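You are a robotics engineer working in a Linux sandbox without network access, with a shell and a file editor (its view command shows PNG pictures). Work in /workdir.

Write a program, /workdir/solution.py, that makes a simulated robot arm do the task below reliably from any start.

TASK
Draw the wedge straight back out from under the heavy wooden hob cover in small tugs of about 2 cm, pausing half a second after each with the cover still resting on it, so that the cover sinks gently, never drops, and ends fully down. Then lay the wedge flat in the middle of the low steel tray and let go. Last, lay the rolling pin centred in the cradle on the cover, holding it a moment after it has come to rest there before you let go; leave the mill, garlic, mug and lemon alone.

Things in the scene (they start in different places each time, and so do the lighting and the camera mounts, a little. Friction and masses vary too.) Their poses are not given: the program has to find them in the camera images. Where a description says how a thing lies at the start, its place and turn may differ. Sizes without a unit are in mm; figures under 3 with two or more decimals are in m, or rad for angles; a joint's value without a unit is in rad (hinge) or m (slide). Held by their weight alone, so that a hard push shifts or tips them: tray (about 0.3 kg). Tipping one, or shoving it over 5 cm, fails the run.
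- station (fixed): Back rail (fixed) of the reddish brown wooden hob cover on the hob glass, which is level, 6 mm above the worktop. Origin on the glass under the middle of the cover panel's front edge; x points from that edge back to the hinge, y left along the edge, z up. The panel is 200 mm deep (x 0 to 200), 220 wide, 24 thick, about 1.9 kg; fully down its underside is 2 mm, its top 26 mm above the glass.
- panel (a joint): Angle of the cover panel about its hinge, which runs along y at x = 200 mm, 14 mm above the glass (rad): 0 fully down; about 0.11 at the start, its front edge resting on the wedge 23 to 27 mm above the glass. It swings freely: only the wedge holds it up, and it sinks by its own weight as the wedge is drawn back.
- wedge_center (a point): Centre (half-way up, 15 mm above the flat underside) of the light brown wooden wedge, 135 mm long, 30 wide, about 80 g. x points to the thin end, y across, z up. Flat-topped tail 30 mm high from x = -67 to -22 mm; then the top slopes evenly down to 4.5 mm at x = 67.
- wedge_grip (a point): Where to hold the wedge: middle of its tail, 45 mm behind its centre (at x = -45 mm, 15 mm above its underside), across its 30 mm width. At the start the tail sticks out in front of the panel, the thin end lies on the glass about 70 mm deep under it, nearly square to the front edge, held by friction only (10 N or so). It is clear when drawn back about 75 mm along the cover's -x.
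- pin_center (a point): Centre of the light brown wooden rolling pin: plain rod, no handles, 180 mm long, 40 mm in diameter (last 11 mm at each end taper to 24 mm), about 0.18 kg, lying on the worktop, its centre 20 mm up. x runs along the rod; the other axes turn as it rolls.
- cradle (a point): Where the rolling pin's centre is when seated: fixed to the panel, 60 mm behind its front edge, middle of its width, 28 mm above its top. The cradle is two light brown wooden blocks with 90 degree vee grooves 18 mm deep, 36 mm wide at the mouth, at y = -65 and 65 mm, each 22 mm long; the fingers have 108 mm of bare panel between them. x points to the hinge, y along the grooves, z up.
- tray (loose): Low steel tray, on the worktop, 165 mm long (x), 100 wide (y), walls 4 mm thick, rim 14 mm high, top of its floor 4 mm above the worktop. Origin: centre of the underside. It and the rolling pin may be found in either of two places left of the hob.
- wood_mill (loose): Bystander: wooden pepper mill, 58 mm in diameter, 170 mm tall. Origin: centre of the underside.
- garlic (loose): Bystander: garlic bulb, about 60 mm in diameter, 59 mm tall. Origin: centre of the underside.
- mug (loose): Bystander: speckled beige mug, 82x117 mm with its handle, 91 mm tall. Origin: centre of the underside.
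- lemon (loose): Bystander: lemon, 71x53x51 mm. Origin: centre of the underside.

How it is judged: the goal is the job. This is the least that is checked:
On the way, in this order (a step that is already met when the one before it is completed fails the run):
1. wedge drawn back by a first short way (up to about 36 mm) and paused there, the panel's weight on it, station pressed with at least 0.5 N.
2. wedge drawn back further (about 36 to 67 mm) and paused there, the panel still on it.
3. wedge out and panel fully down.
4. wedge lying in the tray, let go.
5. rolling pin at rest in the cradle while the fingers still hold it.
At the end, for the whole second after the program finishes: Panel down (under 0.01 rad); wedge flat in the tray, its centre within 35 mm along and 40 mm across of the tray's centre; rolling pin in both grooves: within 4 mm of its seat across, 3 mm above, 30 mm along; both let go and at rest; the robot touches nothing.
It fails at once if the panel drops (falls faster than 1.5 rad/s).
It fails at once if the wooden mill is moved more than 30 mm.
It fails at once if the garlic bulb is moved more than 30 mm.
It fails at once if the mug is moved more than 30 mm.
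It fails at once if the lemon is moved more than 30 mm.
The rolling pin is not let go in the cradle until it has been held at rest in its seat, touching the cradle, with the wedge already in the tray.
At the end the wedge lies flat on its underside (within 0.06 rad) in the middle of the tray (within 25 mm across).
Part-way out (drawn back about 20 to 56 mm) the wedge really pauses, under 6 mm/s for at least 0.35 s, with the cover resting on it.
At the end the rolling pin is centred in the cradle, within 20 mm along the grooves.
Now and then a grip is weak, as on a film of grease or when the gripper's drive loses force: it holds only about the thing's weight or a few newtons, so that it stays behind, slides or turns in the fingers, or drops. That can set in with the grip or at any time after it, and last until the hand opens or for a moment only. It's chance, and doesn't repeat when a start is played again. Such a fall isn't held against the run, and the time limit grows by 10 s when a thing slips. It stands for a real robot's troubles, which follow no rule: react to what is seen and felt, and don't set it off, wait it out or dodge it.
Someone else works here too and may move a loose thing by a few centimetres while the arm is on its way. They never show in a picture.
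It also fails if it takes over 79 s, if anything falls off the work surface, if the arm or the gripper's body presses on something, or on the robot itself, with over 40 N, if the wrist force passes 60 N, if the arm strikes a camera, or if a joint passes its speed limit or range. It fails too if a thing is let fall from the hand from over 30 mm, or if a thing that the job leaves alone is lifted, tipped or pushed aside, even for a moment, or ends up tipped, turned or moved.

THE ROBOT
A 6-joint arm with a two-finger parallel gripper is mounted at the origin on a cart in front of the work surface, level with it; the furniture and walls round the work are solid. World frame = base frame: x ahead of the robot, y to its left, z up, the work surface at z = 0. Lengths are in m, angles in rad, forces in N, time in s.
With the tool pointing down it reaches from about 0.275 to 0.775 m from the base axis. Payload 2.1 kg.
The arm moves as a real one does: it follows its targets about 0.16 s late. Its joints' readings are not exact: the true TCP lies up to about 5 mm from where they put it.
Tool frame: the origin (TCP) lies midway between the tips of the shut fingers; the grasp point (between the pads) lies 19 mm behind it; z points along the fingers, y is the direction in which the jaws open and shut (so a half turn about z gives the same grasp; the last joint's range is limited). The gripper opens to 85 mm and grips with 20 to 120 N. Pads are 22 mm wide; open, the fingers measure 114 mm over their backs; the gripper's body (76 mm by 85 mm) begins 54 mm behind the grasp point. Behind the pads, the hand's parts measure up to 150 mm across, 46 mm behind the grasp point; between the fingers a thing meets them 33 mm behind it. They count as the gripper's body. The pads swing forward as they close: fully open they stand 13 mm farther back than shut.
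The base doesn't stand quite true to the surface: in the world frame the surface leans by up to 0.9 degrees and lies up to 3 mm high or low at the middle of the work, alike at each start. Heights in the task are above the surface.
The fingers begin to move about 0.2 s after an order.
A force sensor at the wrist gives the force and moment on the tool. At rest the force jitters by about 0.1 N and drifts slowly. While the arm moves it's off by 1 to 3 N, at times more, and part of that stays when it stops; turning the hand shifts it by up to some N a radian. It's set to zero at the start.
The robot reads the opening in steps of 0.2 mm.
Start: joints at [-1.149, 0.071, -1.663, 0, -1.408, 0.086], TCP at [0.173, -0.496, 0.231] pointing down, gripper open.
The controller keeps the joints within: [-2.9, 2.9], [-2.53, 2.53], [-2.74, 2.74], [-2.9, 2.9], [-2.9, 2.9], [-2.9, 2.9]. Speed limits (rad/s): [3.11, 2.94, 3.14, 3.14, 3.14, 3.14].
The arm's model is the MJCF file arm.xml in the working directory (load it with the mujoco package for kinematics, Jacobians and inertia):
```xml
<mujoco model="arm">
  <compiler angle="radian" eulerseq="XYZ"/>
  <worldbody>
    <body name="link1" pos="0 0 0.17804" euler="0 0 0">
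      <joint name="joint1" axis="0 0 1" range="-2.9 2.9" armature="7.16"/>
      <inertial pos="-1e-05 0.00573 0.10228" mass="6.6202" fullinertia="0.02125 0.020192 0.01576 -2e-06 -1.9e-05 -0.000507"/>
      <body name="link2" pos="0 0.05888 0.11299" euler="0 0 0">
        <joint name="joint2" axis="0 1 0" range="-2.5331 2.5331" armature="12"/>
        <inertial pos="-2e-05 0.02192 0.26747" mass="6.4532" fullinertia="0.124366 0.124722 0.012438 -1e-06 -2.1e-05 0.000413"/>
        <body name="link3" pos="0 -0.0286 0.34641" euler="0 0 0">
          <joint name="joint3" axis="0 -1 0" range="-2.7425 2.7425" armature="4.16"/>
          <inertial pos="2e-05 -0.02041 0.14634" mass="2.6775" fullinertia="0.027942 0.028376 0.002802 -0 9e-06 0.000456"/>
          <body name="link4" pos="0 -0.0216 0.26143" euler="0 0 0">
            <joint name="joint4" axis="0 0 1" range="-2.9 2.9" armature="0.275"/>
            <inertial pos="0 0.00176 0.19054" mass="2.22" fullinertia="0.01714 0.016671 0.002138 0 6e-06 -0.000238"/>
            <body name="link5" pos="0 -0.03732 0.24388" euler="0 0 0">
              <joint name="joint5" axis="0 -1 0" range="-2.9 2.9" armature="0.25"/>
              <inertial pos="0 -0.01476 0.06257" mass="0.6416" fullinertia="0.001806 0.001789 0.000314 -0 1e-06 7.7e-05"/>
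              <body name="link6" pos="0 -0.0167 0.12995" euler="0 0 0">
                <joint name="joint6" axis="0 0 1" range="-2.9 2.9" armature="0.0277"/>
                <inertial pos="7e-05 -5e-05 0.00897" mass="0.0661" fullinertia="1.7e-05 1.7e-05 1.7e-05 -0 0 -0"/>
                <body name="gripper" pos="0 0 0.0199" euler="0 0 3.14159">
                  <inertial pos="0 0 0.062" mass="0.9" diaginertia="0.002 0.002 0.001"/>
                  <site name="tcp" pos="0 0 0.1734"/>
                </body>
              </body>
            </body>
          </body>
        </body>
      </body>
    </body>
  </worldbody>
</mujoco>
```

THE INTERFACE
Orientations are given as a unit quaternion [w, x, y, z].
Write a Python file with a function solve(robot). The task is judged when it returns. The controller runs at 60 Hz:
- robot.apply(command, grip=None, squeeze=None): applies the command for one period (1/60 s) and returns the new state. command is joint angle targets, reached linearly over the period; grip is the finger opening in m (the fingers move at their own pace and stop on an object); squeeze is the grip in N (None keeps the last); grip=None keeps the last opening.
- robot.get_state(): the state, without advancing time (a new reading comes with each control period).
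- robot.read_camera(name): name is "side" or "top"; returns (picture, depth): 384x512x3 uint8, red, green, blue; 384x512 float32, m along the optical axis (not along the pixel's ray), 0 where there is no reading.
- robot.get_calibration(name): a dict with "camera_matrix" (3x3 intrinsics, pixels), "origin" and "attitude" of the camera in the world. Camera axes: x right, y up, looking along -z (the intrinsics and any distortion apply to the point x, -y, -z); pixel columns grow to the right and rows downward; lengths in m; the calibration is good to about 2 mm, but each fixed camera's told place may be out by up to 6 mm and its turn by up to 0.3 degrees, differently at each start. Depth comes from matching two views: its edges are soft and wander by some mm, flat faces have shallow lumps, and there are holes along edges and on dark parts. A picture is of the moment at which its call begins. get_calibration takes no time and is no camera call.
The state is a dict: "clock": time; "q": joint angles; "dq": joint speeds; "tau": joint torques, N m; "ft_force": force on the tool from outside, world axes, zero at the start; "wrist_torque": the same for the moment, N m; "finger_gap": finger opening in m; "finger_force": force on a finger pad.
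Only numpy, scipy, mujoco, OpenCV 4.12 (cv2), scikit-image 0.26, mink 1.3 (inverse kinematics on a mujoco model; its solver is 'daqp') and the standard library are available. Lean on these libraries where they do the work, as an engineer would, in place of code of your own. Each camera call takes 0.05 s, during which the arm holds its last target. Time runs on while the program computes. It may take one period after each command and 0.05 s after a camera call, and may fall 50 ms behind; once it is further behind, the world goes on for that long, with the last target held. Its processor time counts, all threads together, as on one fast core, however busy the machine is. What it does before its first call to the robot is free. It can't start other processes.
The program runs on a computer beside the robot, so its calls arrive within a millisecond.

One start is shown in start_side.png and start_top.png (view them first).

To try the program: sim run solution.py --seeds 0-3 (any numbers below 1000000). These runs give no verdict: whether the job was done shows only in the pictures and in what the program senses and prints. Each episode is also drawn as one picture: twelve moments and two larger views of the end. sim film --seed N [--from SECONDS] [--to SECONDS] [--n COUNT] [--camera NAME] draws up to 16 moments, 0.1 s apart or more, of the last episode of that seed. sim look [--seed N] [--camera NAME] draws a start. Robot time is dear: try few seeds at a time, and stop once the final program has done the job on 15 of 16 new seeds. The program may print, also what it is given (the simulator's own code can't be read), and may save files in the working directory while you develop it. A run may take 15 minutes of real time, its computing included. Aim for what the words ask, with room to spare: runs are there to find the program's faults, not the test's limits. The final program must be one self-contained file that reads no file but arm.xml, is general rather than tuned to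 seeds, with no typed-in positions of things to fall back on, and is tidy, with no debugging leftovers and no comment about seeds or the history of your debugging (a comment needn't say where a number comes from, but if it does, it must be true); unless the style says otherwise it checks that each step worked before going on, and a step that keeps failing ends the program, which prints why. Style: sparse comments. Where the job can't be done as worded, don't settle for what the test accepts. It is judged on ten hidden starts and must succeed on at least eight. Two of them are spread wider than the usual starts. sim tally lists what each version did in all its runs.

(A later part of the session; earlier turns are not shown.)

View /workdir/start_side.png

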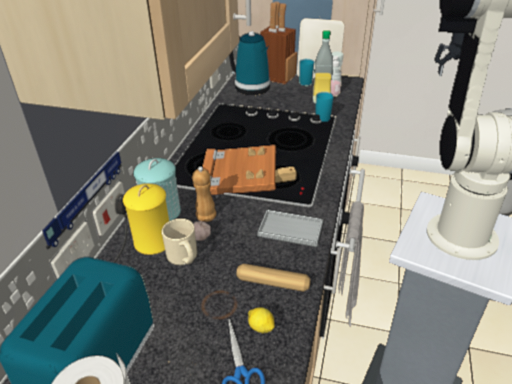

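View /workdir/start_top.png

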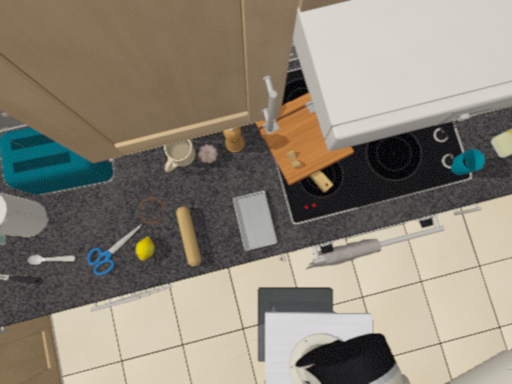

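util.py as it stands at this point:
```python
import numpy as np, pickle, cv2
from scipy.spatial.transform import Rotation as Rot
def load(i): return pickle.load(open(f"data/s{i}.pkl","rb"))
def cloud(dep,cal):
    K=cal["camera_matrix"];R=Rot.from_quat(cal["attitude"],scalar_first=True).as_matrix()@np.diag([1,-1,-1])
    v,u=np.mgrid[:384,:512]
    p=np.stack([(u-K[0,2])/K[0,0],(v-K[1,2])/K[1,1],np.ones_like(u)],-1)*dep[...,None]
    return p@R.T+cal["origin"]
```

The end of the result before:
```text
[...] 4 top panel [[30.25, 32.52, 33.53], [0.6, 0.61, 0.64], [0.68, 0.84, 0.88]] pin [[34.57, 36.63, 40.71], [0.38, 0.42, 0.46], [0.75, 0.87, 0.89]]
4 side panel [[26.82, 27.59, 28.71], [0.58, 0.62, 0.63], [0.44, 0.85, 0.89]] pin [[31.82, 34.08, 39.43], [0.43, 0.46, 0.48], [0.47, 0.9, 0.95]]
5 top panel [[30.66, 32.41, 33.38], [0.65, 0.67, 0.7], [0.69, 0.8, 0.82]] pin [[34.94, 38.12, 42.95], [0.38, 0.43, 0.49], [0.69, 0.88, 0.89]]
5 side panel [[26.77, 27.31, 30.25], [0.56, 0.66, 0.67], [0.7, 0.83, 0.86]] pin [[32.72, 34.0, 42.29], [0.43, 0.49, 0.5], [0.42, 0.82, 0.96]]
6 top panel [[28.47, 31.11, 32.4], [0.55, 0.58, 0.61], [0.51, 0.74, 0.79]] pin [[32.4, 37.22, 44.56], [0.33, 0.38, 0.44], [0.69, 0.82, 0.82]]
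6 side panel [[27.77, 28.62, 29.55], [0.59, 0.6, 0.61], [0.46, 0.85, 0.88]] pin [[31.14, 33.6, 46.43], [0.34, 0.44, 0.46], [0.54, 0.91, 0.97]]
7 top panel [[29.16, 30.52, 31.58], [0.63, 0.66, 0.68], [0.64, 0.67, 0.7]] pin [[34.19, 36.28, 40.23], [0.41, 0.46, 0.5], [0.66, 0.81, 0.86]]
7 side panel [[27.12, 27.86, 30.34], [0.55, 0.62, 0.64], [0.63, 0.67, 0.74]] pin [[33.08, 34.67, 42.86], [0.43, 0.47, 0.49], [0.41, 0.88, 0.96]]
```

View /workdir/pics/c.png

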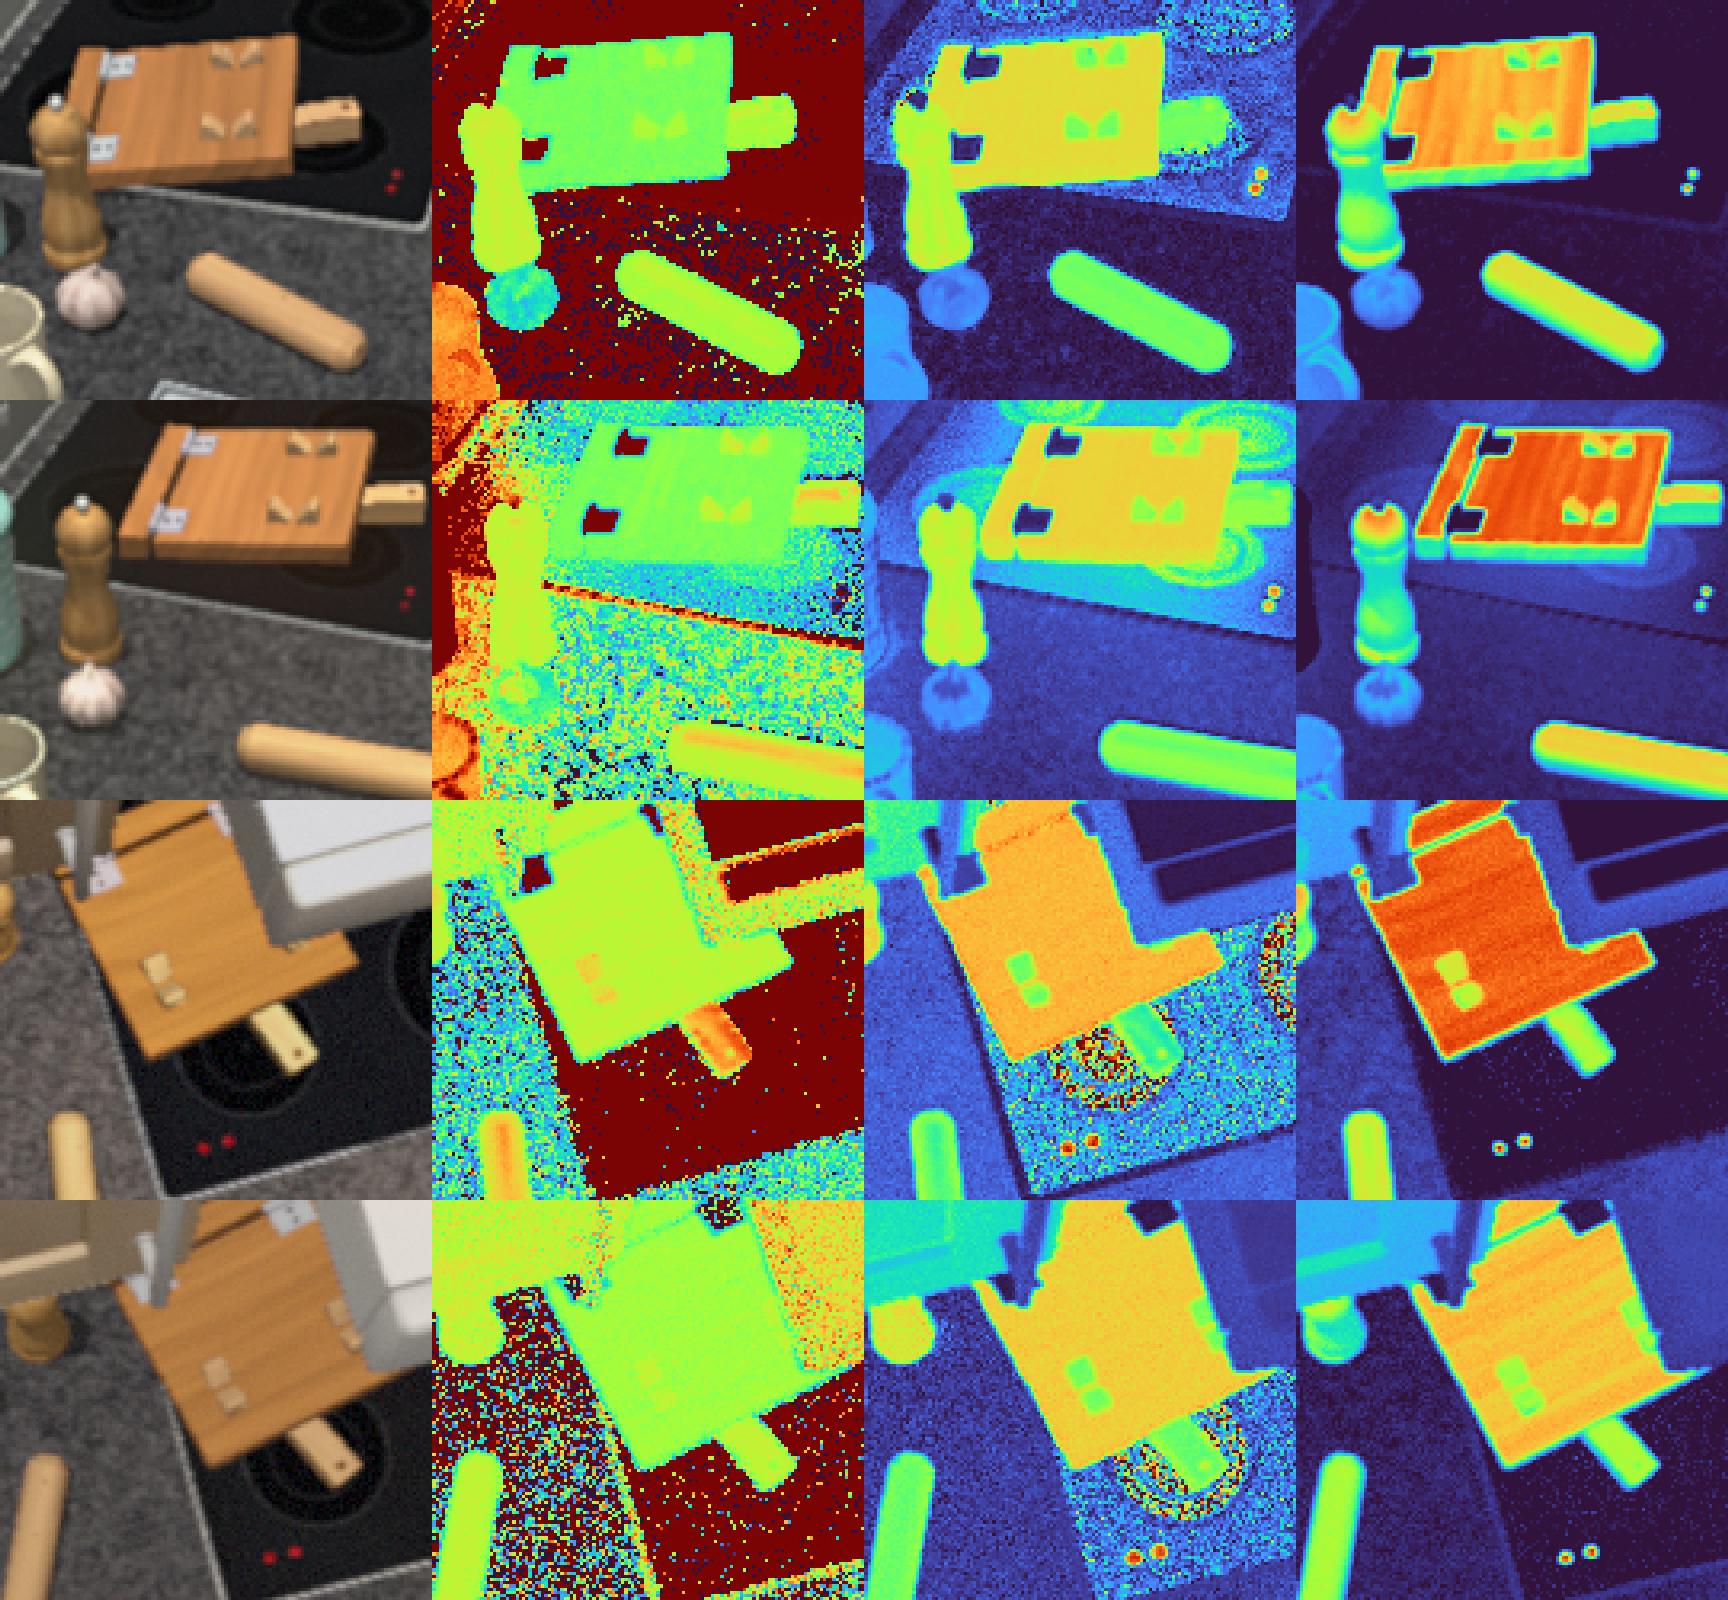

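```bash
cd /workdir; cat > p1.py <<'E'
"""Ease the wedge out from under the hob cover, stow it, and seat the rolling pin.

Poses are 4x4 matrices in the surface frame: the base frame, levelled so that the worktop is z = 0.
"""
import itertools

import cv2
import mink
import mujoco
import numpy as np
from scipy import ndimage
from scipy.optimize import least_squares
from scipy.spatial import ConvexHull
from scipy.spatial.transform import Rotation
from skimage import measure

cv2.setNumThreads(1)

DT = 1 / 60
UP = np.array([0.0, 0.0, 1.0])
GLASS = 0.006
TRAY_FLOOR = 0.004
PIN_RADIUS = 0.020
WEDGE_TIP = 0.0675
WEDGE_GRIP = -0.045
HINGE = np.array([0.200, 0.0, 0.014])
SEAT = np.array([0.060, 0.0, 0.054])
START_ANGLE = 0.11

# Freedom given to a fit: shift along and turn about the thing's own axes.
RESTING = (0.03, 0.03, 0, 0, 0, 0.5)
IN_HAND = (0.03, 0.01, 0.03, 0, 0.5, 0.01)


class Failed(Exception):
    """A step could not be completed."""


# ---------------------------------------------------------------- geometry

def pose(position=(0, 0, 0), yaw=0.0, pitch=0.0, roll=0.0):
    T = np.eye(4)
    T[:3, :3] = Rotation.from_euler("ZYX", [yaw, pitch, roll]).as_matrix()
    T[:3, 3] = position
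    return T


def to_outer(T, points):
    return np.asarray(points) @ T[:3, :3].T + T[:3, 3]


def to_inner(T, points):
    return (np.asarray(points) - T[:3, 3]) @ T[:3, :3]


def yaw_of(T):
    return np.arctan2(T[1, 0], T[0, 0])


def wrap(angle, period=2 * np.pi):
    return (angle + period / 2) % period - period / 2


def fit_plane(points):
    """Return (a, b, c) of z = a x + b y + c, ignoring outliers."""
    A = np.c_[points[:, :2], np.ones(len(points))]
    keep = np.ones(len(points), bool)
    for _ in range(5):
        plane = np.linalg.lstsq(A[keep], points[keep, 2], rcond=None)[0]
        error = np.abs(points[:, 2] - A @ plane)
        keep = error < 3.5 * np.median(error)
    return plane


def plane_frame(slope, pivot, height):
    """Frame whose z = 0 has this slope and passes over the pivot at this height."""
    T = pose(pitch=-np.arctan(slope[0]), roll=np.arctan(slope[1]))
    T[:3, 3] = np.r_[pivot, height] - T[:3, :2] @ pivot
    return T


def footprint(points):
    """Centre, direction, length and width of the rectangle round some points."""
    centre, (a, b), degrees = cv2.minAreaRect(np.float32(points[:, :2]))
    return np.array(centre), np.radians(degrees + (90 if b > a else 0)), max(a, b), min(a, b)


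def hull_distance(equations, points):
    return (points @ equations[:, :-1].T + equations[:, -1]).max(axis=-1)


class Shape:
    """A convex solid."""

    def __init__(self, corners):
        self.corners = np.array(list(corners))
        self.faces = np.unique(ConvexHull(self.corners).equations.round(6), axis=0)

    def distance(self, T, points):
        return hull_distance(self.faces, to_inner(T, points))


PANEL = Shape(itertools.product((0, 0.2), (-0.11, 0.11), (0.002, 0.026)))
TRAY = Shape(itertools.product((-0.0825, 0.0825), (-0.05, 0.05), (0, 0.014)))
WEDGE = Shape((x, y, z) for y in (-0.015, 0.015) for x, z in (
    (-WEDGE_TIP, -0.015), (-WEDGE_TIP, 0.015), (-0.022, 0.015),
    (WEDGE_TIP, -0.0105), (WEDGE_TIP, -0.015)))
PIN = Shape((x, r * np.cos(a), r * np.sin(a)) for a in np.arange(16) * np.pi / 8 for x, r in (
    (-0.09, 0.012), (-0.079, PIN_RADIUS), (0.079, PIN_RADIUS), (0.09, 0.012)))


def raised_panel(angle):
    return Shape(to_outer(pose(HINGE, pitch=angle), PANEL.corners - HINGE))


# ---------------------------------------------------------------- vision

class Camera:
    def __init__(self, robot, name):
        self.robot, self.name = robot, name
        told = robot.get_calibration(name)
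        self.K = np.asarray(told["camera_matrix"])
        self.T = pose(told["origin"])
        self.T[:3, :3] = Rotation.from_quat(np.roll(told["attitude"], -1)).as_matrix() * [1, -1, -1]
        v, u = np.mgrid[:384, :512]
        self.rays = np.dstack([u, v, np.ones_like(u)]) @ np.linalg.inv(self.K).T

    def project(self, points):
        p = to_inner(self.T, points) @ self.K.T
        return p[:, :2] / p[:, 2:]

    def look(self, count=2):
        return View(self, [self.robot.read_camera(self.name) for _ in range(count)])


class View:
    """Averaged frames of one camera, as points and colour classes."""

    def __init__(self, camera, frames):
        self.camera = camera
        rgb = sum(np.float32(picture) for picture, _ in frames) / len(frames)
        readings = sum(np.float32(depth > 0) for _, depth in frames)
        self.depth = sum(depth for _, depth in frames) / np.maximum(readings, 1)
        local = camera.rays * self.depth[..., None]
        self.points = to_outer(camera.T, local.reshape(-1, 3)).reshape(local.shape)
        x, y, self.height = np.moveaxis(self.points, -1, 0)
        hue, self.saturation, self.value = cv2.split(cv2.cvtColor(rgb / 255, cv2.COLOR_RGB2HSV))
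        self.in_reach = (readings > 0) & (x > 0.18) & (np.hypot(x, y) < 0.95)
        self.low = self.in_reach & (self.height > -0.03) & (self.height < 0.25)
        self.warmth = np.where((hue > 52) & (hue < 180), 0, rgb[..., 0] - rgb[..., 2]) / 255
        self.wood = self.low & (self.warmth > 0.13) & (self.saturation > 0.28) & (hue > 15) & (hue < 52)

    def worktop(self):
        return self.points[self.low & (self.height < 0.03) & (self.saturation < 0.3)
                           & (self.value > 0.18) & (self.value < 0.45)]

    def blobs(self, mask, smallest=60):
        labels = measure.label(mask, connectivity=1)
        return [labels == i for i in np.flatnonzero(np.bincount(labels.ravel()) >= smallest) if i]

    def core(self, mask):
        """Points of a mask, without its border, where depth is unreliable."""
        return self.points[cv2.erode(np.uint8(mask), np.ones((3, 3))) > 0]

    def outline(self, mask, signal, hidden=None):
        """Subpixel points round a mask, where the signal is half-way between its two sides."""
        near = cv2.dilate(np.uint8(mask), np.ones((3, 3))) > 0
        u, v, w, h = cv2.boundingRect(cv2.dilate(np.uint8(mask), np.ones((9, 9))))
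        crop = np.float32(signal[v:v + h, u:u + w])
        high, low = ndimage.maximum_filter(crop, 3), ndimage.minimum_filter(crop, 5)
        level = crop - np.maximum((high + low) / 2, low + 0.06)
        solid = ndimage.binary_erosion(ndimage.binary_fill_holes(mask[v:v + h, u:u + w]))
        level[solid] = np.maximum(level[solid], 0.05)
        contours = measure.find_contours(level, 0)
        edge = np.vstack(contours + [np.empty((0, 2))])[:, ::-1] + (u, v)
        if hidden is not None:
            near &= cv2.dilate(np.uint8(hidden), np.ones((5, 5))) == 0
        return edge[near[tuple(np.rint(edge).astype(int).T[::-1])]]

    def silhouette(self, solids):
        mask = np.zeros(self.depth.shape, np.uint8)
        for corners in solids:
            cv2.fillConvexPoly(mask, cv2.convexHull(np.int32(np.rint(self.camera.project(corners)))), 1)
        return mask > 0

    def fit(self, shape, guess, freedom, edge, points=np.empty((0, 3))):
        """Pose that puts the shape on the outline and the points, and the share of them it explains."""
        freedom = np.array(freedom)
        free = freedom > 0
        points = points[::len(points) // 150 + 1]

        def placed(x):
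            step = np.zeros(6)
            step[free] = x * freedom[free]
            return guess @ pose(step[:3], *step[:2:-1])

        def errors(x):
            T = placed(x)
            hull = ConvexHull(self.camera.project(to_outer(T, shape.corners)))
            return np.r_[hull_distance(hull.equations, edge), shape.distance(T, points) / 0.005, x]

        x = np.zeros(free.sum())
        for loss in ("soft_l1", "cauchy"):
            x = least_squares(errors, x, loss=loss, f_scale=0.7, ftol=1e-3, max_nfev=20).x
        return placed(x), np.mean(np.abs(errors(x)) < 1.2)


def find_cover(view):
    """Pose of the station, with the cover propped up, and the saturation of its wood."""
    mask = view.wood & (view.height < 0.075)
    blobs = view.blobs(mask, 500)
    if not blobs:
        raise Failed("the hob cover is not in sight")
    blob = max(blobs, key=np.sum)
    saturation = np.median(view.saturation[blob])
    pale = blob & (view.saturation < saturation - 0.08)
    tall = view.in_reach & (view.height > 0.085)
    points = view.core(blob & ~pale)
    plane = fit_plane(points)
    points = points[np.abs(points[:, :2] @ plane[:2] + plane[2] - points[:, 2]) < 0.005]
    downhill = np.arctan2(-plane[1], -plane[0])
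    edge = view.outline(blob, view.warmth, pale | tall)
    fits = []
    for yaw in downhill + np.array([-0.15, 0, 0.15]):
        x, y, _ = to_inner(pose(yaw=yaw), points).T
        guess = pose(yaw=yaw) @ pose((np.percentile(x, 1), np.percentile(y, 97) - 0.105, GLASS))
        rear = to_outer(guess, list(itertools.product((0.165, 0.3), (-0.2, 0.2), (0, 0.03))))
        front = hull_distance(ConvexHull(view.camera.project(rear)).equations, edge) > 0
        fits.append(view.fit(raised_panel(START_ANGLE), guess, RESTING, edge[front]))
    station, quality = max(fits, key=lambda fit: fit[1])
    if quality < 0.5:
        raise Failed("the hob cover was not recognised")
    return station, saturation


def cover_angle(view, station):
    p = to_inner(station, view.core(view.wood))
    x, y, z = p[:, 0], np.abs(p[:, 1]), p[:, 2]
    cradle = (np.abs(x - SEAT[0]) < 0.04) & (y > 0.035)
    return -fit_plane(p[(x > 0.01) & (x < 0.19) & (y < 0.095) & (z < 0.07) & ~cradle])[0]


def find_tray(view, hidden=None):
    steel = view.low & (view.height < 0.022) & (view.saturation < 0.2) & (view.value > 0.45)
    steel = cv2.morphologyEx(np.uint8(steel), cv2.MORPH_CLOSE, np.ones((3, 3))) > 0
    covered = view.in_reach & (view.height > 0.028) | view.wood
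    if hidden is not None:
        covered |= hidden
    fits = []
    for blob in view.blobs(steel, 250):
        points = view.core(blob)
        if len(points) < 150:
            continue
        centre, yaw, length, _ = footprint(points)
        if 0.1 < length < 0.22:
            guess = pose((*centre, 0), yaw)
            mask = steel.copy()
            mask[steel] = TRAY.distance(guess, view.points[steel]) < 0.02
            fits.append(view.fit(TRAY, guess, RESTING, view.outline(mask, view.value, covered)))
    return best_fit(fits)


def best_fit(fits, least=0.6):
    T, quality = max(fits, key=lambda fit: fit[1], default=(None, 0))
    return T if quality > least else None
E
cat > t1.py <<'E'
from util import *
from p1 import *
import p1,time
class Fake:
    def __init__(s,d): s.d=d;s.i=0
    def get_calibration(s,n): return s.d[n+"_cal"]
    def read_camera(s,n): s.i+=1;return s.d[n][s.i%3]
of=View.fit;log=[]
def fit(s,sh,g,fr,e,*a):
    r=of(s,sh,g,fr,e,*a);log.append((sh,r,e));return r
View.fit=fit
ims={"top":[],"side":[]}
f=lambda T:np.r_[T[:2,3]*1000,np.degrees(wrap(yaw_of(T),np.pi))].round(1)
np.set_printoptions(suppress=True)
for i in range(8):
  r=Fake(load(i))
  for n in("top","side"):
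    log.clear();t=time.time()
    c=Camera(r,n);v=c.look(3);w=v.worktop();pl=fit_plane(w);pv=np.array([.5,.2])
    c.T=np.linalg.inv(plane_frame(pl[:2],pv,pl@[*pv,1]))@c.T
    v=c.look(3);S,sat=find_cover(v);tr=find_tray(v)
    pale=v.wood&(v.saturation<sat-.08)
    L=to_inner(S,v.points)
    m=pale&(L[...,0]<-.003)&(L[...,0]>-.1)&(abs(L[...,1])<.11)&(v.height<.05)
    ce=np.median(v.core(m),0)
    W,q=v.fit(WEDGE,pose((*ce[:2],.021),yaw_of(S))@pose((.035,0,0)),RESTING,v.outline(m,v.warmth,v.silhouette([to_outer(S,raised_panel(.11).corners)])),v.core(m))
    for b in v.blobs(pale,200):
        ce,y,l,wd=footprint(v.core(b))
        if .14<l<.2 and wd<.06: P,q=v.fit(PIN,pose((*ce,.02),y),RESTING,v.outline(b,v.warmth),v.core(b))
    print(i,n,(pl[:2]*1000).round(1),f(S),round(cover_angle(v,S),3),"W",f(np.linalg.inv(S)@W),"T",f(tr),"P",f(P),[round(float(l[1][1]),2) for l in log],round(time.time()-t,2))
    im=cv2.resize(r.d[n][0][0][...,::-1],None,fx=4,fy=4,interpolation=cv2.INTER_CUBIC)
    for sh,(T,q),e in log:
        cv2.polylines(im,[cv2.convexHull(np.int32(c.project(to_outer(T,sh.corners))*4+2))],True,(0,255,0))
        for p in e: cv2.circle(im,tuple(np.int32(p*4+2)),1,(0,0,255),-1)
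    ims[n].append(im[480:1280,640:1400] if n=="side" else im[360:1160,680:1440])
cv2.imwrite("pics/f.png",np.vstack([np.hstack([ims[n][i] for i in(1,6)]) for n in ims]))
E
python t1.py
```

View /workdir/pics/f.png

```text
0 top [-14.7   2.2] [597.8  -4.   27. ] 0.114 W [ 0.8 13.3 16. ] T [427.6 408.2   9.2] P [474.1 259.2  -9.5] [0.85, 0.8, 0.3, 0.98, 0.4, 0.99, 1.0] 0.15
0 side [-18.4   4.7] [593.8  -4.6  27.4] 0.107 W [ 3.6  9.9 12.1] T [423.2 408.3   9.6] P [469.4 259.2  -9.1] [1.0, 1.0, 1.0, 0.99, 0.55, 0.93, 1.0] 0.1
1 top [-15.7   5.9] [537.   75.7  14.8] 0.111 W [-11.6 -43.1  74.4] T [348.5 437.9  -4.7] P [455.3 293.2  -3.7] [0.77, 0.77, 0.8, 0.98, 0.4, 0.65, 1.0] 0.12
1 side [-12.5   1.5] [570.9  -7.7  31.2] 0.102 W [ 4.3 -8.8 15.1] T [354.  422.   -4.7] P [458.5 282.3  -3.6] [1.0, 1.0, 1.0, 0.81, 0.47, 1.0, 1.0] 0.1
2 top [-11.8   4.5] [555.4 -41.9  21.8] 0.117 W [ 0.6 30.6 12.5] T [464.2 300.9  -1.9] P [410.2 444.7  39.8] [1.0, 1.0, 1.0, 0.97, 0.39, 0.99, 0.98] 0.1
2 side [-9.9  6.9] [557.  -36.2  22.6] 0.113 W [ 3.4 28.4  8.7] T [467.6 305.4  -1.6] P [411.9 447.5  39.9] [0.99, 0.99, 0.97, 1.0, 0.48, 0.96, 0.99] 0.1
3 top [-15.5  -1.5] [551.7 -47.9  27.5] 0.122 W [ 0.1 -6.4 13.4] T [435.1 257.2  -2.5] P [375.9 420.6  -3.5] [0.92, 0.92, 0.92, 0.98, 0.38, 1.0, 1.0] 0.1
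3 side [-13.7  -3.8] [548.2 -41.9  27.4] 0.124 W [ 3.  -6.7 11.8] T [438.2 257.6  -2.6] P [376.3 425.4  -3.8] [1.0, 1.0, 1.0, 0.74, 0.56, 0.96, 1.0] 0.1
4 top [-17.6   2.3] [564.2 -64.   21.4] 0.105 W [  1.5 -12.9  13.4] T [415.2 469.3  -2.5] P [397.7 277.5  17.1] [0.91, 0.87, 0.9, 0.89, 0.15, 1.0, 1.0] 0.1
4 side [-15.6   4.4] [572.5 -63.1  22. ] 0.118 W [  2.5 -13.9  12.6] T [422.7 464.1  -1.6] P [402.9 276.1  17.4] [1.0, 1.0, 1.0, 0.68, 0.29, 0.95, 1.0] 0.1
Traceback (most recent call last):
  File "/workdir/t1.py", line 21, in <module>
    v=c.look(3);S,sat=find_cover(v);tr=find_tray(v)
                      ~~~~~~~~~~^^^
  File "/workdir/p1.py", line 232, in find_cover
    raise Failed("the hob cover was not recognised")
p1.Failed: the hob cover was not recognised
```

```text
The path /workdir/pics/f.png does not exist. Please provide a valid path.
```

```bash
cd /workdir; python - <<'E'
s=open('p1.py').read()
a=s.index('def find_cover');b=s.index('def cover_angle')
s=s[:a]+'''def guess_cover(view):
    """Rough pose of the station, from the slope of the propped cover."""
    blobs = view.blobs(view.wood & (view.height < 0.075), 500)
    if not blobs:
        raise Failed("the hob cover is not in sight")
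    blob = max(blobs, key=np.sum)
    points = view.core(blob & (view.saturation > np.median(view.saturation[blob]) - PALER))
    plane = fit_plane(points)
    points = points[np.abs(points[:, :2] @ plane[:2] + plane[2] - points[:, 2]) < 0.005]
    downhill = pose(yaw=np.arctan2(-plane[1], -plane[0]))
    x, y, _ = to_inner(downhill, points).T
    return downhill @ pose((np.percentile(x, 1), np.percentile(y, (5, 95)).mean(), GLASS))


def fit_cover(view, guess):
    """Pose of the station. Also teaches the camera to tell pale wood from the cover's."""
    shape = raised_panel(START_ANGLE)
    mask = view.near(view.wood, shape, guess, 0.03)
    view.camera.pale_below = np.median(view.saturation[mask]) - PALER
    rear = to_outer(guess, list(itertools.product((0.175, 0.3), (-0.2, 0.2), (0, 0.03))))
    hidden = view.pale() | view.silhouette([rear]) | view.in_reach & (view.height > 0.085)
    station = best_fit([view.fit(shape, guess, RESTING, view.outline(mask, view.warmth, hidden))], 0.5)
    if station is None:
        raise Failed("the hob cover was not recognised")
    return station


'''+s[b:]
s=s.replace('''    def blobs(''','''    def pale(self):
        return self.wood & (self.saturation < self.camera.pale_below)

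    def near(self, mask, shape, T, distance):
        result = mask.copy()
        result[mask] = shape.distance(T, self.points[mask]) < distance
        return result

    def blobs(''').replace("START_ANGLE = 0.11\n","START_ANGLE = 0.11\nPALER = 0.08  # Wedge and pin are at least this much less saturated than the cover.\n")
s=s.replace('''            mask = steel.copy()
            mask[steel] = TRAY.distance(guess, view.points[steel]) < 0.02
''','''            mask = view.near(steel, TRAY, guess, 0.02)
''').replace('''        v, u = np.mgrid''','''        self.pale_below = None
        v, u = np.mgrid''')
open('p1.py','w').write(s)
s=open('t1.py').read()
s=s.replace('for n in("top","side")','for n in("side","top")').replace("S,sat=find_cover(v)","S=fit_cover(v,guess_cover(v) if n=='side' else S)").replace("v.wood&(v.saturation<sat-.08)","v.pale()").replace("(1,6)","(1,4)")
open('t1.py','w').write(s)
E
python t1.py
```

View /workdir/pics/f.png

```text
0 side [-18.4   4.7] [593.8  -4.7  27.4] 0.107 W [ 3.6 10.  12.1] T [423.2 408.3   9.6] P [469.4 259.2  -9.1] [1.0, 0.99, 0.55, 0.93, 1.0] 0.12
0 top [-14.7   2.2] [582.5  26.1  26.9] 0.114 W [  0.8 -20.5  16.1] T [427.6 408.2   9.2] P [474.1 259.2  -9.5] [0.8, 0.98, 0.4, 0.99, 1.0] 0.08
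1 side [-12.5   1.5] [570.8  -7.6  31.2] 0.102 W [ 4.3 -8.9 15.1] T [354.  422.   -4.7] P [458.5 282.3  -3.6] [1.0, 0.81, 0.47, 1.0, 1.0] 0.09
1 top [-15.7   5.9] [537.2  74.3  15.5] 0.111 W [-11.8 -42.8  73.3] T [348.5 437.9  -4.7] P [455.3 293.2  -3.7] [0.76, 0.98, 0.4, 0.65, 1.0] 0.09
2 side [-9.9  6.9] [557.1 -35.9  22.7] 0.113 W [ 3.2 28.2  8.7] T [467.6 305.4  -1.6] P [411.9 447.5  39.9] [1.0, 1.0, 0.48, 0.96, 0.99] 0.09
2 top [-11.8   4.5] [555.4 -41.9  21.8] 0.117 W [ 0.6 30.6 12.6] T [464.2 300.9  -1.9] P [410.2 444.7  39.8] [1.0, 0.97, 0.39, 0.99, 0.98] 0.08
3 side [-13.7  -3.8] [548.1 -41.8  27.4] 0.124 W [ 3.  -6.4 12.4] T [438.2 257.6  -2.6] P [376.3 425.4  -3.8] [1.0, 0.74, 0.56, 0.96, 1.0] 0.09
3 top [-15.5  -1.5] [551.7 -47.9  27.5] 0.122 W [ 0.1 -6.3 13.4] T [435.1 257.2  -2.5] P [375.9 420.6  -3.5] [0.91, 0.98, 0.38, 1.0, 1.0] 0.08
4 side [-15.6   4.4] [572.7 -63.2  22.1] 0.118 W [  2.3 -13.8  12.4] T [422.7 464.1  -1.6] P [402.9 276.1  17.4] [1.0, 0.68, 0.29, 0.95, 1.0] 0.09
4 top [-17.6   2.3] [564.2 -64.   21.4] 0.105 W [  1.6 -12.9  13.4] T [415.2 469.3  -2.5] P [397.7 277.5  17.1] [0.88, 0.89, 0.15, 1.0, 1.0] 0.08
5 side [-14.    3.3] [592.4 -14.5  24.3] 0.102 W [  1.1 -18.    4.1] T [361.7 440.8  -1.8] P [412.6 156.7   5. ] [1.0, 0.66, 0.28, 0.95, 1.0] 0.09
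Traceback (most recent call last):
  File "/workdir/t1.py", line 21, in <module>
    v=c.look(3);S=fit_cover(v,guess_cover(v) if n=='side' else S);tr=find_tray(v)
                  ~~~~~~~~~^^^^^^^^^^^^^^^^^^^^^^^^^^^^^^^^^^^^^^
  File "/workdir/p1.py", line 241, in fit_cover
    raise Failed("the hob cover was not recognised")
p1.Failed: the hob cover was not recognised
```

```text
The path /workdir/pics/f.png does not exist. Please provide a valid path.
```

```bash
cd /workdir; python - <<'E'
s=open('p1.py').read()
s=s.replace('''    hidden = view.pale() | view.silhouette([rear]) | view.in_reach & (view.height > 0.085)
''','''    hidden = view.pale() | view.silhouette([rear]) | grow(view.in_reach & (view.height > 0.085), 5)
''')
s=s.replace('''class Camera:''','''def grow(mask, pixels):
    return cv2.dilate(np.uint8(mask), np.ones((2 * pixels + 1,) * 2)) > 0


class Camera:''')
s=s.replace("cv2.dilate(np.uint8(mask), np.ones((3, 3))) > 0","grow(mask, 1)").replace("cv2.dilate(np.uint8(mask), np.ones((9, 9)))","np.uint8(grow(mask, 4))").replace("cv2.dilate(np.uint8(hidden), np.ones((5, 5))) == 0","~grow(hidden, 2)")
open('p1.py','w').write(s)
E
python t1.py
```

View /workdir/pics/f.png

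```text
0 side [-18.4   4.7] [593.8  -4.7  27.4] 0.107 W [ 3.6 10.  12.1] T [423.2 408.3   9.6] P [469.4 259.2  -9.1] [1.0, 0.99, 0.55, 0.93, 1.0] 0.11
0 top [-14.7   2.2] [597.6  -4.   26.8] 0.114 W [ 1.  13.2 16.2] T [427.6 408.2   9.2] P [474.1 259.2  -9.5] [1.0, 0.98, 0.4, 0.99, 1.0] 0.07
1 side [-12.5   1.5] [570.8  -7.6  31.2] 0.102 W [ 4.3 -8.9 15.1] T [354.  422.   -4.7] P [458.5 282.3  -3.6] [1.0, 0.81, 0.47, 1.0, 1.0] 0.08
1 top [-15.7   5.9] [570.8   4.2  31.7] 0.113 W [ 1.1 -8.  14.9] T [348.5 437.9  -4.7] P [455.3 293.2  -3.7] [1.0, 0.98, 0.4, 0.99, 1.0] 0.07
2 side [-9.9  6.9] [557.  -35.9  22.7] 0.113 W [ 3.2 28.2  8.6] T [467.6 305.4  -1.6] P [411.9 447.5  39.9] [1.0, 1.0, 0.48, 0.96, 0.99] 0.08
2 top [-11.8   4.5] [555.1 -41.   21.8] 0.117 W [ 0.6 29.7 12.6] T [464.2 300.9  -1.9] P [410.2 444.7  39.8] [1.0, 0.97, 0.39, 0.99, 0.98] 0.07
3 side [-13.7  -3.8] [548.1 -41.8  27.4] 0.124 W [ 3.  -6.4 12.4] T [438.2 257.6  -2.6] P [376.3 425.4  -3.8] [1.0, 0.74, 0.56, 0.96, 1.0] 0.08
3 top [-15.5  -1.5] [551.7 -47.8  27.5] 0.122 W [ 0.1 -6.5 13.4] T [435.1 257.2  -2.5] P [375.9 420.6  -3.5] [1.0, 0.98, 0.38, 1.0, 1.0] 0.07
4 side [-15.6   4.4] [572.7 -63.2  22.1] 0.118 W [  2.3 -13.8  12.4] T [422.7 464.1  -1.6] P [402.9 276.1  17.4] [1.0, 0.68, 0.29, 0.95, 1.0] 0.08
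4 top [-17.6   2.3] [564.2 -63.9  21.3] 0.105 W [  1.6 -13.   13.5] T [415.2 469.3  -2.5] P [397.7 277.5  17.1] [1.0, 0.89, 0.15, 1.0, 1.0] 0.07
5 side [-14.    3.3] [592.4 -14.5  24.3] 0.102 W [  1.1 -18.    4.1] T [361.7 440.8  -1.8] P [412.6 156.7   5. ] [1.0, 0.66, 0.28, 0.95, 1.0] 0.08
5 top [-14.7   2.3] [590.5 -11.6  23.6] 0.113 W [ -0.3 -13.8  11.4] T [358.9 452.   -2. ] P [409.8 159.7   5. ] [1.0, 0.79, 0.22, 0.99, 1.0] 0.08
6 side [-10.7   1.8] [ 558.5 -152.1   25.3] 0.11 W [ 6.1 14.9 12.4] T [369.5 406.3 -14.2] P [420.1 193.6 -14.7] [1.0, 0.85, 0.44, 0.92, 1.0] 0.1
6 top [-11.2  -0.6] [ 563.5 -157.5   24.8] 0.108 W [ 2.5 17.3 13.7] T [367.8 402.4 -13.9] P [420.3 187.7 -14.4] [1.0, 0.99, 0.38, 1.0, 0.99] 0.08
Traceback (most recent call last):
  File "/workdir/t1.py", line 30, in <module>
    print(i,n,(pl[:2]*1000).round(1),f(S),round(cover_angle(v,S),3),"W",f(np.linalg.inv(S)@W),"T",f(tr),"P",f(P),[round(float(l[1][1]),2) for l in log],round(time.time()-t,2))
                                                                                                  ~^^^^
  File "/workdir/t1.py", line 13, in <lambda>
    f=lambda T:np.r_[T[:2,3]*1000,np.degrees(wrap(yaw_of(T),np.pi))].round(1)
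                     ~^^^^^^
TypeError: 'NoneType' object is not subscriptable
```

```text
The path /workdir/pics/f.png does not exist. Please provide a valid path.
```

```bash
cd /workdir; sed -i 's/^f=lambda T:/f=lambda T:None if T is None else /; s/(1,4)/(5,7)/' t1.py; python t1.py | tail -2; python - <<'E'
from util import *
for i in range(8):
  d=load(i)
  for n in("side","top"):
    im,dep=d[n][0];P=cloud(dep,d[n+"_cal"]);h=cv2.cvtColor(np.float32(im)/255,cv2.COLOR_RGB2HSV)
    c=[(425,408),(351,430),(466,303),(436,257),(418,466),(360,446),(368,404),(420,440)][i]
    m=(dep>0)&(abs(P[...,2])<.025);r=np.linalg.norm(P[...,:2]*1000-c,axis=-1)
    print(i,n,np.percentile(h[m&(r<30)][:,1:],[5,50,95],axis=0).T.round(2).tolist(),np.percentile(h[m&(r>100)&(r<130)][:,1:],[5,50,95],axis=0).T.round(2).tolist())
E
```

View /workdir/pics/f.png

```text
7 side [-12.4   1.4] [582.6   0.8  23.4] 0.113 W [ 1.2 46.7 19.2] T None P [447.3 283.6  27.6] [1.0, 0.53, 0.15, 0.97, 1.0] 0.08
7 top [-9.8  3.3] [583.7  -5.1  23.3] 0.114 W [ 0.4 44.5 17.8] T [418.4 448.   -6.9] P [448.7 278.7  27.4] [1.0, 0.99, 0.42, 1.0, 1.0] 0.07
0 side [[0.02, 0.02, 0.03], [0.82, 0.83, 0.84]] [[0.0, 0.01, 0.44], [0.23, 0.29, 0.5]]
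0 top [[0.0, 0.01, 0.01], [0.8, 0.81, 0.82]] [[0.02, 0.06, 0.16], [0.24, 0.29, 0.36]]
1 side [[0.03, 0.04, 0.04], [0.76, 0.77, 0.78]] [[0.03, 0.06, 0.29], [0.22, 0.28, 0.38]]
1 top [[0.05, 0.06, 0.07], [0.72, 0.73, 0.73]] [[0.08, 0.12, 0.29], [0.25, 0.3, 0.37]]
2 side [[0.01, 0.01, 0.01], [0.8, 0.81, 0.82]] [[0.0, 0.01, 0.04], [0.24, 0.28, 0.33]]
2 top [[0.03, 0.04, 0.05], [0.75, 0.76, 0.76]] [[0.04, 0.07, 0.12], [0.23, 0.3, 0.35]]
3 side [[0.03, 0.03, 0.04], [0.79, 0.8, 0.81]] [[0.01, 0.03, 0.04], [0.25, 0.31, 0.36]]
3 top [[0.03, 0.04, 0.05], [0.78, 0.79, 0.8]] [[0.02, 0.06, 0.1], [0.22, 0.27, 0.32]]
4 side [[0.02, 0.03, 0.04], [0.82, 0.83, 0.84]] [[0.02, 0.05, 0.07], [0.26, 0.32, 0.41]]
4 top [[0.03, 0.03, 0.04], [0.85, 0.86, 0.87]] [[0.03, 0.06, 0.09], [0.29, 0.35, 0.42]]
5 side [[0.04, 0.05, 0.06], [0.87, 0.88, 0.89]] [[0.05, 0.08, 0.28], [0.24, 0.33, 0.44]]
5 top [[0.01, 0.03, 0.04], [0.88, 0.89, 0.89]] [[0.07, 0.11, 0.25], [0.3, 0.36, 0.49]]
6 side [[0.03, 0.03, 0.04], [0.89, 0.9, 0.91]] [[0.02, 0.04, 0.09], [0.24, 0.31, 0.37]]
6 top [[0.01, 0.01, 0.02], [0.82, 0.82, 0.83]] [[0.02, 0.05, 0.1], [0.29, 0.34, 0.4]]
7 side [[0.02, 0.03, 0.04], [0.77, 0.78, 0.8]] [[0.0, 0.01, 0.17], [0.23, 0.3, 0.37]]
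7 top [[0.02, 0.02, 0.03], [0.76, 0.76, 0.78]] [[0.02, 0.05, 0.17], [0.24, 0.3, 0.38]]
```

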